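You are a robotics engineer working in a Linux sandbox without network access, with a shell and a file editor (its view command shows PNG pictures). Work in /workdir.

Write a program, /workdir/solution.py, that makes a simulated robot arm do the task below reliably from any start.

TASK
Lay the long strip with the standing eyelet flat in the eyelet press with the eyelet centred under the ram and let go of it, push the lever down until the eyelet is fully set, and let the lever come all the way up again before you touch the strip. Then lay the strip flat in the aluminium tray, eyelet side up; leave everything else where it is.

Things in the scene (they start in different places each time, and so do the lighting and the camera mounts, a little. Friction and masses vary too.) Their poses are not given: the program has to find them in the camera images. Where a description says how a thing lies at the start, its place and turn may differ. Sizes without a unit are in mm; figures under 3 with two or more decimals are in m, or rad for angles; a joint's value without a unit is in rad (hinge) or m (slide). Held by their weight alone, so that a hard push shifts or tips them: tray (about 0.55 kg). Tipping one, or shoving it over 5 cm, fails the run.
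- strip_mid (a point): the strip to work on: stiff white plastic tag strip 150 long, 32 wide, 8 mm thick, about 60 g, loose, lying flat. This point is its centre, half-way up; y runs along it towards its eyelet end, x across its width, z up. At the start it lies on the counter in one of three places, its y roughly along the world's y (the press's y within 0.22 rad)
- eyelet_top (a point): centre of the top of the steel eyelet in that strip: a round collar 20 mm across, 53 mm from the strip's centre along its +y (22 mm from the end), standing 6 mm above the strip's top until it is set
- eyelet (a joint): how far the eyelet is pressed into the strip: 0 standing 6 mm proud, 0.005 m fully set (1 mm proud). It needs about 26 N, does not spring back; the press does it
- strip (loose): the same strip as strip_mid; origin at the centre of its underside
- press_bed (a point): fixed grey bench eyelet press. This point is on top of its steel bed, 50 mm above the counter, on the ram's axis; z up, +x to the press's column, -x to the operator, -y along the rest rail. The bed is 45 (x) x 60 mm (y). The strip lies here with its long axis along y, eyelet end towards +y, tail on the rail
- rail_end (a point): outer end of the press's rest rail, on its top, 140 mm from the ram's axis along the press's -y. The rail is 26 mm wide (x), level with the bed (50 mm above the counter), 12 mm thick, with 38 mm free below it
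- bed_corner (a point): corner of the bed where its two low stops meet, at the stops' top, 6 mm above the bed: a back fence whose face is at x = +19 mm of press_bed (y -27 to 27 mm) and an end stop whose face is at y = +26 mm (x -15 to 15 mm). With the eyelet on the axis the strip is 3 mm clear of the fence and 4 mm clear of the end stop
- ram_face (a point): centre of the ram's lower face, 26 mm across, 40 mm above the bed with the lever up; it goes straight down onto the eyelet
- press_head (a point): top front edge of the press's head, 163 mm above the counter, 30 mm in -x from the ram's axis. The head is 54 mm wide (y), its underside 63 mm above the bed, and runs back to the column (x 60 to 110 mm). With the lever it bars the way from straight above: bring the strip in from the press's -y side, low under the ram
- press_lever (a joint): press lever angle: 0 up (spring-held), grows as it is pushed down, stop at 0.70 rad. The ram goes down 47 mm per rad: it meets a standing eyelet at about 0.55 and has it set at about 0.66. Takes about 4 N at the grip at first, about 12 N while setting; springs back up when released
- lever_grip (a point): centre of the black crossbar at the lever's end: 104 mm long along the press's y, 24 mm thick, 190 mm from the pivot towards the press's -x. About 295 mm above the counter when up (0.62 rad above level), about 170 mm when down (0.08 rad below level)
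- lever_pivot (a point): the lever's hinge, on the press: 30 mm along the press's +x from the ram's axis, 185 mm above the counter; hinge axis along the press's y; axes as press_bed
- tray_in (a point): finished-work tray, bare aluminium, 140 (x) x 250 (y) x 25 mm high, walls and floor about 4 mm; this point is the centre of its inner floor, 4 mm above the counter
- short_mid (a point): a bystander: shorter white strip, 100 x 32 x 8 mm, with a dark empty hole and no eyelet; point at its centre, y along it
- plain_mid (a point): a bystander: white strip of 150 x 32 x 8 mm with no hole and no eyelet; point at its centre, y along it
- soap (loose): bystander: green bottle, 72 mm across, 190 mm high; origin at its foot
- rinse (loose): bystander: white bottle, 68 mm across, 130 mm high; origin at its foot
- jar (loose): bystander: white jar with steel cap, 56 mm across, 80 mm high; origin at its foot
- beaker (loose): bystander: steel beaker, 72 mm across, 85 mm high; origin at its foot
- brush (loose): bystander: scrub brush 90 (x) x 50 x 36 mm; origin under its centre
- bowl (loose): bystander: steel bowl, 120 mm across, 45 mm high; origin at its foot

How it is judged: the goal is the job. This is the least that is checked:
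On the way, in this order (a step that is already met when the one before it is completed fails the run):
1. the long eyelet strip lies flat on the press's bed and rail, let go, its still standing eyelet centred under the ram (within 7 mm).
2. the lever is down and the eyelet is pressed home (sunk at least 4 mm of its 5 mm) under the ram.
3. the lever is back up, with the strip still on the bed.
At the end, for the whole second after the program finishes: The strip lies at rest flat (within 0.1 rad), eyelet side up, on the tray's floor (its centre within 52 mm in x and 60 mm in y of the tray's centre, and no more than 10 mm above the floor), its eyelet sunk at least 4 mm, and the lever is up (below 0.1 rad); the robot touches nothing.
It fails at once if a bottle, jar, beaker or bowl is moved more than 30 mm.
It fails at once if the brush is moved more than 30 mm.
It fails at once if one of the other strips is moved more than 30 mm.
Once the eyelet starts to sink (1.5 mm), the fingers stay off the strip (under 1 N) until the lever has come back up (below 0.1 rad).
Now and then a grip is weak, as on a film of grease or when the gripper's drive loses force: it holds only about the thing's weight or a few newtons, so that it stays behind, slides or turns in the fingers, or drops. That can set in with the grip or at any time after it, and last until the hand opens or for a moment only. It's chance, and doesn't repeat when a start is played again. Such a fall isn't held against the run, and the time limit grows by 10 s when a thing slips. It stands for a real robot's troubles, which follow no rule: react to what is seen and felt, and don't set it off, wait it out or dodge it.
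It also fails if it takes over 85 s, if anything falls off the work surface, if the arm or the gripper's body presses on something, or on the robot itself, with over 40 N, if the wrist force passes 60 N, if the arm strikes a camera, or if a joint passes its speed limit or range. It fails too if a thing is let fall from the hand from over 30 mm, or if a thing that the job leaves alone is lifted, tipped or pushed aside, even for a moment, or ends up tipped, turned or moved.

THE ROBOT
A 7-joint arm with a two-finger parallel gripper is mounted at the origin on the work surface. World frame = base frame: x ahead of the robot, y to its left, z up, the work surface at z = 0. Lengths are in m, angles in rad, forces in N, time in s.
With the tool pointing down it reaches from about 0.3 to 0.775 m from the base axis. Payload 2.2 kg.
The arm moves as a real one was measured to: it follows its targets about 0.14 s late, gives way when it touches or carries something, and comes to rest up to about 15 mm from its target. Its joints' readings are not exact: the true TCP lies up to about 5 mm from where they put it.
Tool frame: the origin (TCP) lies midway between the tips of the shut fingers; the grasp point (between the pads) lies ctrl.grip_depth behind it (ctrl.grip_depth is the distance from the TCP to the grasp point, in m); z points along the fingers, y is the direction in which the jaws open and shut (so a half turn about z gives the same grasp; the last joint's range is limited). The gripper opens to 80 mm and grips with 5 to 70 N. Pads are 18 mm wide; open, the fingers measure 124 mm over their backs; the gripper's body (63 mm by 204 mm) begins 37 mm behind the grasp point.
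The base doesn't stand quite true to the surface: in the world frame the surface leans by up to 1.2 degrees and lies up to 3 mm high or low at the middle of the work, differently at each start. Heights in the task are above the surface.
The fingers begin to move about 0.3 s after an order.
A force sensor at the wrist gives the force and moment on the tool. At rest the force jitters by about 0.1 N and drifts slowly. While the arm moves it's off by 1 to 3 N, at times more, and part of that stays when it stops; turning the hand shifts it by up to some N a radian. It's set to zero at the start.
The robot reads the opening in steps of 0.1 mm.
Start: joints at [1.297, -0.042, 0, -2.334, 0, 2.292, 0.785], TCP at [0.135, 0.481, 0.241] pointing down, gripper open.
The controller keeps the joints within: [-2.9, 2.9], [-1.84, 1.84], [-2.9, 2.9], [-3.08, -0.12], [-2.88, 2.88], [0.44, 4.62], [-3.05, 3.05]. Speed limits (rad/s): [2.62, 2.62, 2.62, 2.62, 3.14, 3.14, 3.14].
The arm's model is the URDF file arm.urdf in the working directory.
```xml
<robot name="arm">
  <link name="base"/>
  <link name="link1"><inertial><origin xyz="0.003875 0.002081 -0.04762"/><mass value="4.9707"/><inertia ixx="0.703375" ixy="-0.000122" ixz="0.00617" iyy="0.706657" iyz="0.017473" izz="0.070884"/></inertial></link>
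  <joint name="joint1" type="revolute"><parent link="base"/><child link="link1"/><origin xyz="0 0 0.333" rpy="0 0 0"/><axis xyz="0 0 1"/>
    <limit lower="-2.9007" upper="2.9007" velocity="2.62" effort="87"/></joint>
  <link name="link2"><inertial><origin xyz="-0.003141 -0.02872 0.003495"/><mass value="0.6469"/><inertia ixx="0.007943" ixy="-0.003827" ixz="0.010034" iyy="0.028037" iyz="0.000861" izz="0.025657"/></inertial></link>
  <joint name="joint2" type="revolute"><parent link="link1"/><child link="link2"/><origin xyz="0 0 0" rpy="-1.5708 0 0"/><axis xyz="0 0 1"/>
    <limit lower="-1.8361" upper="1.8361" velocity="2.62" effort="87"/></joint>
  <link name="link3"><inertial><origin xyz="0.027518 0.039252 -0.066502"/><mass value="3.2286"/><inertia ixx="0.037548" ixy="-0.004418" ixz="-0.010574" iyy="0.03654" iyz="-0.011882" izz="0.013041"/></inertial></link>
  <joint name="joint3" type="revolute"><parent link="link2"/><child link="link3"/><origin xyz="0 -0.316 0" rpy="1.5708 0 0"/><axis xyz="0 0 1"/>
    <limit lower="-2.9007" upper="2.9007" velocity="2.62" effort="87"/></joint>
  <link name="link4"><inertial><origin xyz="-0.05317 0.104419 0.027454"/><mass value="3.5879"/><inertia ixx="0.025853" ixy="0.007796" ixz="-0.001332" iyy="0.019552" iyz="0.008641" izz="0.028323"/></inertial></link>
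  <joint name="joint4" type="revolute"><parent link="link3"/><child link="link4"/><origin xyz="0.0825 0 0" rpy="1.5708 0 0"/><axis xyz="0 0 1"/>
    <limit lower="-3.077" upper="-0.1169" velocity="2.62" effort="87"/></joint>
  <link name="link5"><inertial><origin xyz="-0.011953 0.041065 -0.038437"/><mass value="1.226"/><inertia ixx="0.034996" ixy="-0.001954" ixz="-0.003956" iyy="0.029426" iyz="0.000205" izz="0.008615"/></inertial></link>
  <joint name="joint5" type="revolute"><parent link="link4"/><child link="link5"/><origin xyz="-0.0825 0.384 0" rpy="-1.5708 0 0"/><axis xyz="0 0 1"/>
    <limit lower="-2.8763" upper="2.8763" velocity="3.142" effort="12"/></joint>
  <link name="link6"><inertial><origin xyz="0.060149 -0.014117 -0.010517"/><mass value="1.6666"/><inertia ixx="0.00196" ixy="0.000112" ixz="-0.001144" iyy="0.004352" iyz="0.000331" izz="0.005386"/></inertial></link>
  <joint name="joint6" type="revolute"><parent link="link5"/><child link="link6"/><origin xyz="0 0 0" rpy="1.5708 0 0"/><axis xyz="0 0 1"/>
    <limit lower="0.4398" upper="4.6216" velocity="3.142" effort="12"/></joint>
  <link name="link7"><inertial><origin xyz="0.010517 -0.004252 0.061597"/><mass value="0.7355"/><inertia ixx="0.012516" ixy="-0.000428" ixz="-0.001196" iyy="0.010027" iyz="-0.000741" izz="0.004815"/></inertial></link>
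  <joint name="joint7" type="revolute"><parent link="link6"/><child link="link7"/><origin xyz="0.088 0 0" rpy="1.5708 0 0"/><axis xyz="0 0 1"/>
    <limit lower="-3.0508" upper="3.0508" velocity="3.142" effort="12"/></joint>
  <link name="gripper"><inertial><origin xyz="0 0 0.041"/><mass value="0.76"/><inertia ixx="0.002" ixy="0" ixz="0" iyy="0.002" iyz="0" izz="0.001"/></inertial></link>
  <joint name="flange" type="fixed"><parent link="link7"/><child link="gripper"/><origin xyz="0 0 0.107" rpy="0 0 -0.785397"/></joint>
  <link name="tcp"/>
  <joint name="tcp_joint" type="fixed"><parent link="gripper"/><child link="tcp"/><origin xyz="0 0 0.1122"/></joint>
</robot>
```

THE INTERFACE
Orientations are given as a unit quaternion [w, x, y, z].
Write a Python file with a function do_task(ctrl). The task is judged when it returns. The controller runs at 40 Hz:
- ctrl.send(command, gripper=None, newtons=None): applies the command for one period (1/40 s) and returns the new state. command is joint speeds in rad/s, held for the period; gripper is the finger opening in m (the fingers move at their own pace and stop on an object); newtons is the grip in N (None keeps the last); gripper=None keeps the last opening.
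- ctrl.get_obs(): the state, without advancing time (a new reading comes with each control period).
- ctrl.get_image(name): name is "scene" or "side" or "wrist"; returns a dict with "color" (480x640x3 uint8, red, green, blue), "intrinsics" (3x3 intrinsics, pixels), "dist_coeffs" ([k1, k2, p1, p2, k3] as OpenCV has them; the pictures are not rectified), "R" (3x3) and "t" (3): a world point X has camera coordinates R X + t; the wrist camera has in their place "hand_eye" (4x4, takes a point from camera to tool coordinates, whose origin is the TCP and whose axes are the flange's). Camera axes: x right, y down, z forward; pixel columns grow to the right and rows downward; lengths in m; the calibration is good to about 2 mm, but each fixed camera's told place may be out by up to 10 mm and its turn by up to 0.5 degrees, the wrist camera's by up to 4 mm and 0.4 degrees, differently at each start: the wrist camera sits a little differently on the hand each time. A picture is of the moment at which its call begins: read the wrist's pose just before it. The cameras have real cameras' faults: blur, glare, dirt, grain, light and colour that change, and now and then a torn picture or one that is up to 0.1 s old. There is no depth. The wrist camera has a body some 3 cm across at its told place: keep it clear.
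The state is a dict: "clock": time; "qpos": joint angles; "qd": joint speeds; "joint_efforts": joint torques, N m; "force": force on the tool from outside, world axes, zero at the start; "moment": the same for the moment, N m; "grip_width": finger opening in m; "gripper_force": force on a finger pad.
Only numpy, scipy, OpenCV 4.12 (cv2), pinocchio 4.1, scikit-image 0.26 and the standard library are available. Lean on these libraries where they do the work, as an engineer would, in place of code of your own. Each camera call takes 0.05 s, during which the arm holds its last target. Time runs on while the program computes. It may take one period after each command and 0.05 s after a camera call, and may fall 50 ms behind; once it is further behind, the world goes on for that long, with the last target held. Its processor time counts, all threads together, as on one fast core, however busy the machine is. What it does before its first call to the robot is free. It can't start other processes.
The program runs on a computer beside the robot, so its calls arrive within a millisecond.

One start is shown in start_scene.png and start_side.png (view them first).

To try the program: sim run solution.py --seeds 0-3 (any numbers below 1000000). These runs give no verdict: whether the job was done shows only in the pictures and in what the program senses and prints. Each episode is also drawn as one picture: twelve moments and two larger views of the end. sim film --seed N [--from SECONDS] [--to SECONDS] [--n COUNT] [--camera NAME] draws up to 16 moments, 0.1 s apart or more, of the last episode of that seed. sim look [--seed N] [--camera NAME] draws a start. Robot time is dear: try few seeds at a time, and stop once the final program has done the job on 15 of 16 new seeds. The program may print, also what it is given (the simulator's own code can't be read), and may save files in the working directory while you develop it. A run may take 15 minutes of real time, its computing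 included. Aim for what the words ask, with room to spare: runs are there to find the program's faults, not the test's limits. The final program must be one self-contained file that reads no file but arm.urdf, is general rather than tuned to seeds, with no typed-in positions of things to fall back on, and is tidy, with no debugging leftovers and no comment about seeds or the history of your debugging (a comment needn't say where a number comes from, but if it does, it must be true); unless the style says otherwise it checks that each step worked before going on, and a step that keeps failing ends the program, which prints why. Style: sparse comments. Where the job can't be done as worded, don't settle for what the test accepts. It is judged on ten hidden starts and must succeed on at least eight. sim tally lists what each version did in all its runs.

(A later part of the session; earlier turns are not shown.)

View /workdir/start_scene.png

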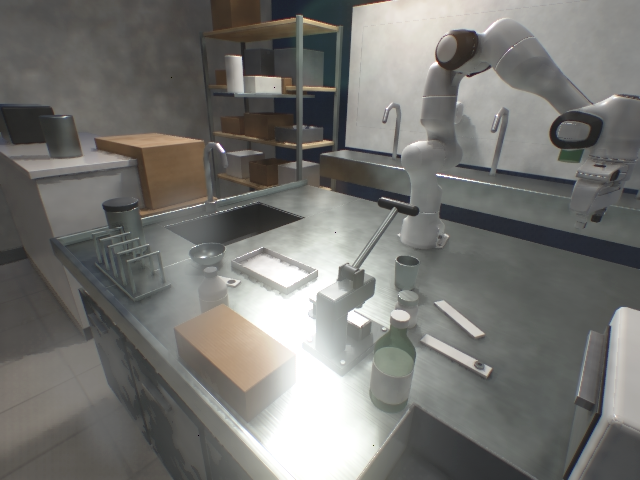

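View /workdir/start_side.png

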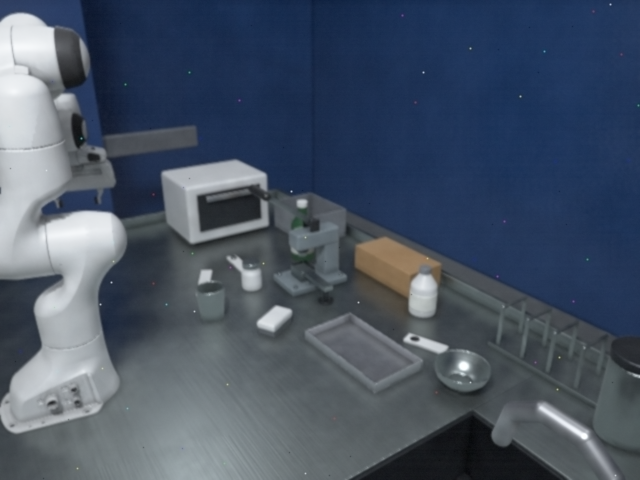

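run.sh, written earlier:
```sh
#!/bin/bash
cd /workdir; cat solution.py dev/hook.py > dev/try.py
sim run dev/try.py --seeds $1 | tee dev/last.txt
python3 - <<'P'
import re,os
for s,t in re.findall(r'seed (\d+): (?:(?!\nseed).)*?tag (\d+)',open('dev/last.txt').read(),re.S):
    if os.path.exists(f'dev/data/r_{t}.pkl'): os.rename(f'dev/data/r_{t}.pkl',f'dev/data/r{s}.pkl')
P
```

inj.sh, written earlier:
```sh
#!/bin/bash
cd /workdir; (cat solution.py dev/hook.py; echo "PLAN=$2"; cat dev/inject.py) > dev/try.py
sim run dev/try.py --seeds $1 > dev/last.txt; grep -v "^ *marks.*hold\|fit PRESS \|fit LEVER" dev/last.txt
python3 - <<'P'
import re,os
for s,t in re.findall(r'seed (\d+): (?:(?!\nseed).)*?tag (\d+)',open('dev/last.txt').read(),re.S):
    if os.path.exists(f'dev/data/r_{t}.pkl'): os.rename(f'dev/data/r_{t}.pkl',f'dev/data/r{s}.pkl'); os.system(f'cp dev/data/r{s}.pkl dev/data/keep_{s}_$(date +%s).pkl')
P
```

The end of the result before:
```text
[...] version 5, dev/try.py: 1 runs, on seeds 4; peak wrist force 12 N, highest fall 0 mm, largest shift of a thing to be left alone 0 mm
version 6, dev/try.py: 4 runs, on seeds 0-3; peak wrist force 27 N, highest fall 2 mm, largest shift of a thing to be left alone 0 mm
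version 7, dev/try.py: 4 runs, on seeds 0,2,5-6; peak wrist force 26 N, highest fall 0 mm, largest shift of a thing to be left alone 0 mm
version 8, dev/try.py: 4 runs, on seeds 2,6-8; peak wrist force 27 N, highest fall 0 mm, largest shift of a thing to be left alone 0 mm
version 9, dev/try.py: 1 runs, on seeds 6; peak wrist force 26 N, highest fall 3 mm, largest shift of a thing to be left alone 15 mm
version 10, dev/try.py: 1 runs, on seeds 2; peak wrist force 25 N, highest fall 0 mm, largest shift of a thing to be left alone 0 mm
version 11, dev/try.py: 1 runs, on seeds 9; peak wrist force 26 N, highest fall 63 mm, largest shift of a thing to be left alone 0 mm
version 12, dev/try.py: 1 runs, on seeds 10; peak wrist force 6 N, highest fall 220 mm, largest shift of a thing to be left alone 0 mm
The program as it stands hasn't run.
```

```bash
cd /workdir && ls -lt . dev dev/data | head -80; cat dev/run.sh dev/inj.sh dev/hook.py; sim film --help
```

```text
dev/data:
total 471052
-rw-r--r-- 1 agent agent 11207556 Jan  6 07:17 keep_10_1799219870.pkl
-rw-r--r-- 1 agent agent 11207556 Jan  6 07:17 r10.pkl
-rw-r--r-- 1 agent agent 23458223 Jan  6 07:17 keep_9_1799219844.pkl
-rw-r--r-- 1 agent agent 23458223 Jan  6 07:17 r9.pkl
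-rw-r--r-- 1 agent agent 20656811 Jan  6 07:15 keep_2_1799219742.pkl
-rw-r--r-- 1 agent agent 20656811 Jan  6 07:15 r2.pkl
-rw-r--r-- 1 agent agent 19768849 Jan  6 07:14 keep_6_1799219690.pkl
-rw-r--r-- 1 agent agent 19768849 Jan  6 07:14 r6.pkl
-rw-r--r-- 1 agent agent 20658467 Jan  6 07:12 keep_8_1799219559.pkl
-rw-r--r-- 1 agent agent 20656259 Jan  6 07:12 keep_7_1799219559.pkl
-rw-r--r-- 1 agent agent 15942839 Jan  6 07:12 keep_6_1799219559.pkl
-rw-r--r-- 1 agent agent 10257020 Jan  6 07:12 keep_2_1799219559.pkl
-rw-r--r-- 1 agent agent 20658467 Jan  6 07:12 r8.pkl
-rw-r--r-- 1 agent agent 20656259 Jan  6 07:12 r7.pkl
-rw-r--r-- 1 agent agent 20638227 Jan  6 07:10 r5.pkl
-rw-r--r-- 1 agent agent 17814444 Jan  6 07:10 r0.pkl
-rw-r--r-- 1 agent agent 20644674 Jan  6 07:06 r3.pkl
-rw-r--r-- 1 agent agent 20630874 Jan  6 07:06 r1.pkl
-rw-r--r-- 1 agent agent 13084645 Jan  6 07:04 r4.pkl
-rw-r--r-- 1 agent agent    23511 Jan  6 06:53 found.pkl
-rw-r--r-- 1 agent agent      224 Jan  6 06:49 p2fit.npy
-rw-r--r-- 1 agent agent  7446443 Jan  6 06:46 s11.pkl
-rw-r--r-- 1 agent agent  7446443 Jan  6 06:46 s10.pkl
-rw-r--r-- 1 agent agent  7446443 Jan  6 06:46 s9.pkl
-rw-r--r-- 1 agent agent  7446443 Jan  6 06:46 s8.pkl
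-rw-r--r-- 1 agent agent  7446443 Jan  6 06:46 s7.pkl
-rw-r--r-- 1 agent agent  7446443 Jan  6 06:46 s6.pkl
-rw-r--r-- 1 agent agent  7446443 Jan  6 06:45 s5.pkl
-rw-r--r-- 1 agent agent  7446443 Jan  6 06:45 s4.pkl
-rw-r--r-- 1 agent agent  7446443 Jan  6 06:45 s3.pkl
-rw-r--r-- 1 agent agent  7446443 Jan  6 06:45 s2.pkl
-rw-r--r-- 1 agent agent  7446443 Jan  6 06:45 s1.pkl
-rw-r--r-- 1 agent agent  7446443 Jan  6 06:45 s0.pkl
-rw-r--r-- 1 agent agent 13189845 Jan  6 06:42 p2.pkl
-rw-r--r-- 1 agent agent  8375366 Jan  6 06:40 p1_1799217618_40800.pkl
-rw-r--r-- 1 agent agent  8375366 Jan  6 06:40 p1_1799217618_37560.pkl
-rw-r--r-- 1 agent agent  8375366 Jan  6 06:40 p1_1799217617_36540.pkl
-rw-r--r-- 1 agent agent  2766205 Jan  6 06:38 p0.pkl

dev:
total 3544
-rw-r--r-- 1 agent agent  499946 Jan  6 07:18 m0.png
-rw-r--r-- 1 agent agent 1311485 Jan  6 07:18 m2.png
-rw-r--r-- 1 agent agent  570879 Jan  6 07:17 m1.png
drwxr-xr-x 2 agent agent    4096 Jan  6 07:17 data
-rw-r--r-- 1 agent agent    2151 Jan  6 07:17 last.txt
-rw-r--r-- 1 agent agent   60962 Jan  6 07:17 try.py
-rw-r--r-- 1 agent agent     893 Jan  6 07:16 inject.py
-rwxr-xr-x 1 agent agent     510 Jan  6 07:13 inj.sh
-rw-r--r-- 1 agent agent     756 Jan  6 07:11 t8.py
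-rwxr-xr-x 1 agent agent     415 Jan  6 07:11 run.sh
-rw-r--r-- 1 agent agent     322 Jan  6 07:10 t7.py
-rw-r--r-- 1 agent agent    1280 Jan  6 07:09 vw.py
-rw-r--r-- 1 agent agent    2257 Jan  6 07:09 hook.py
-rw-r--r-- 1 agent agent     269 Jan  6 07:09 ed.py
-rw-r--r-- 1 agent agent    2258 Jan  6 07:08 t6.py
-rw-r--r-- 1 agent agent    1187 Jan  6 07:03 t5.py
-rw-r--r-- 1 agent agent    1373 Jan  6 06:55 t4.py
-rw-r--r-- 1 agent agent    4682 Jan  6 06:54 plan.py
-rw-r--r-- 1 agent agent     748 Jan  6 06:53 t2.py
-rw-r--r-- 1 agent agent   20246 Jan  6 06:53 vision.py
-rw-r--r-- 1 agent agent     765 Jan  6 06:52 t3.py
-rw-r--r-- 1 agent agent     844 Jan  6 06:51 t1.py
-rw-r--r-- 1 agent agent     872 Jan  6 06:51 util.py
-rw-r--r-- 1 agent agent    3353 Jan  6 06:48 tri.py
-rw-r--r-- 1 agent agent     312 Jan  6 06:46 ids.txt
-rw-r--r-- 1 agent agent    3132 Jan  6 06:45 p3.py
-rw-r--r-- 1 agent agent    2504 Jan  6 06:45 lib1.py
-rw-r--r-- 1 agent agent    1852 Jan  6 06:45 tune.py
-rw-r--r-- 1 agent agent    2352 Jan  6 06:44 armsim.py
-rw-r--r-- 1 agent agent    1092 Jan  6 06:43 id2.py
-rw-r--r-- 1 agent agent    1173 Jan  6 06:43 id.py
-rw-r--r-- 1 agent agent    2620 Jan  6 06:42 p2.py
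-rw-r--r-- 1 agent agent    1797 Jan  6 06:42 lib0.py
-rw-r--r-- 1 agent agent     744 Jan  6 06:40 b.py
-rw-r--r-- 1 agent agent     480 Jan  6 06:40 mont.py
-rw-r--r-- 1 agent agent    2385 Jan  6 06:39 p1.py
-rw-r--r-- 1 agent agent 1013580 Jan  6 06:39 side0.png
#!/bin/bash
cd /workdir; cat solution.py dev/hook.py > dev/try.py
sim run dev/try.py --seeds $1 | tee dev/last.txt
python3 - <<'P'
import re,os
for s,t in re.findall(r'seed (\d+): (?:(?!\nseed).)*?tag (\d+)',open('dev/last.txt').read(),re.S):
    if os.path.exists(f'dev/data/r_{t}.pkl'): os.rename(f'dev/data/r_{t}.pkl',f'dev/data/r{s}.pkl'); os.system(f'cp dev/data/r{s}.pkl dev/data/keep_{s}_$(date +%s).pkl')
P
#!/bin/bash
cd /workdir; (cat solution.py dev/hook.py; echo "PLAN=$2"; cat dev/inject.py) > dev/try.py
sim run dev/try.py --seeds $1 > dev/last.txt; grep -v "^ *marks.*hold\|fit PRESS \|fit LEVER" dev/last.txt
python3 - <<'P'
import re,os
for s,t in re.findall(r'seed (\d+): (?:(?!\nseed).)*?tag (\d+)',open('dev/last.txt').read(),re.S):
    if os.path.exists(f'dev/data/r_{t}.pkl'): os.rename(f'dev/data/r_{t}.pkl',f'dev/data/r{s}.pkl'); os.system(f'cp dev/data/r{s}.pkl dev/data/keep_{s}_$(date +%s).pkl')
P


import pickle as _pk, time as _tm, traceback as _tb
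_views, _log, _fits = [], [], []
_look, _step, _ranked = Job.look, Arm.step, ranked
_vi = View.__init__
def _init(self, pictures, tool, opening):
    _vi(self, pictures, tool, opening); self.idx = len(_views)
    p = dict(pictures[0]); p['color'] = cv2.addWeighted(pictures[0]['color'], .5, pictures[-1]['color'], .5, 0); p['T'] = tool; p['w'] = opening; p['clock']=_log[-1][0]; _views.append(p)
View.__init__ = _init
def _s(self, q):
    _step(self, q); o = self.obs
    _log.append(np.r_[o['clock'], q, o['qpos'], o['force'], o['moment'], o['grip_width'], o['gripper_force']])
Arm.step = _s
def ranked(shape, guesses, views, spread, reaches=(7, 4, 3), prior=None):
    r = _ranked(shape, guesses, views, spread, reaches, prior)
    n = [k for k, v in globals().items() if v is shape or (k in ('STANDING','PRESSED') and v[0] is shape)]
    if len(_views) > 6 and n and r:
        _fits.append((n[0], [v.idx for v in views], r[0]))
        if n[0] in ('STANDING','PRESSED'): print('            marks %.2f' % support(globals()[n[0]][1], r[0][1], views, .05), end='')
        if prior is None and n[0] in ('STANDING','PRESSED'): print('        hold', views[0].idx, round(r[0][0], 2), (pin.log6(inv(guesses[0]) @ r[0][1]).vector * 1e3).round(1))
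        if prior is not None: print('        fit', n[0], [v.idx for v in views], round(r[0][0], 2), (pin.log6(inv(prior) @ r[0][1]).vector * 1e3).round(1))
    return r
_pick = Job.pick
def _p(self, g):
    self.say(f'pick {g} room {self.room_at_pickup(g)[0]*1e3:.0f}'); _pick(self, g); self.say(f'  picked w={self.arm.obs["grip_width"]*1e3:.1f}')
Job.pick = _p
def do_task(ctrl):
    cv2.setNumThreads(1); np.set_printoptions(suppress=True, linewidth=200)
    job = Job(ctrl); tag = None
    try:
        job.run()
    except Failure as failure:
        job.say(f"stopped: {failure}"); print(_tb.format_exc()[-900:])
    except Exception:
        print(_tb.format_exc())
    finally:
        tag = int(_views[0]['color'][::40, ::40].sum())
        print('tag', tag, 'steps', round(len(_log) / 40, 1))
        _pk.dump(dict(views=_views, log=np.array(_log), fits=_fits, H=job.hand_eye, things=job.things, press=job.press), open(f'dev/data/r_{tag}.pkl', 'wb'))
usage: sim film [-h] [--seed SEED] [--from START] [--to STOP] [--n N]
                [--camera CAMERA]

options:
  -h, --help       show this help message and exit
  --seed SEED
  --from START
  --to STOP
  --n N
  --camera CAMERA
```

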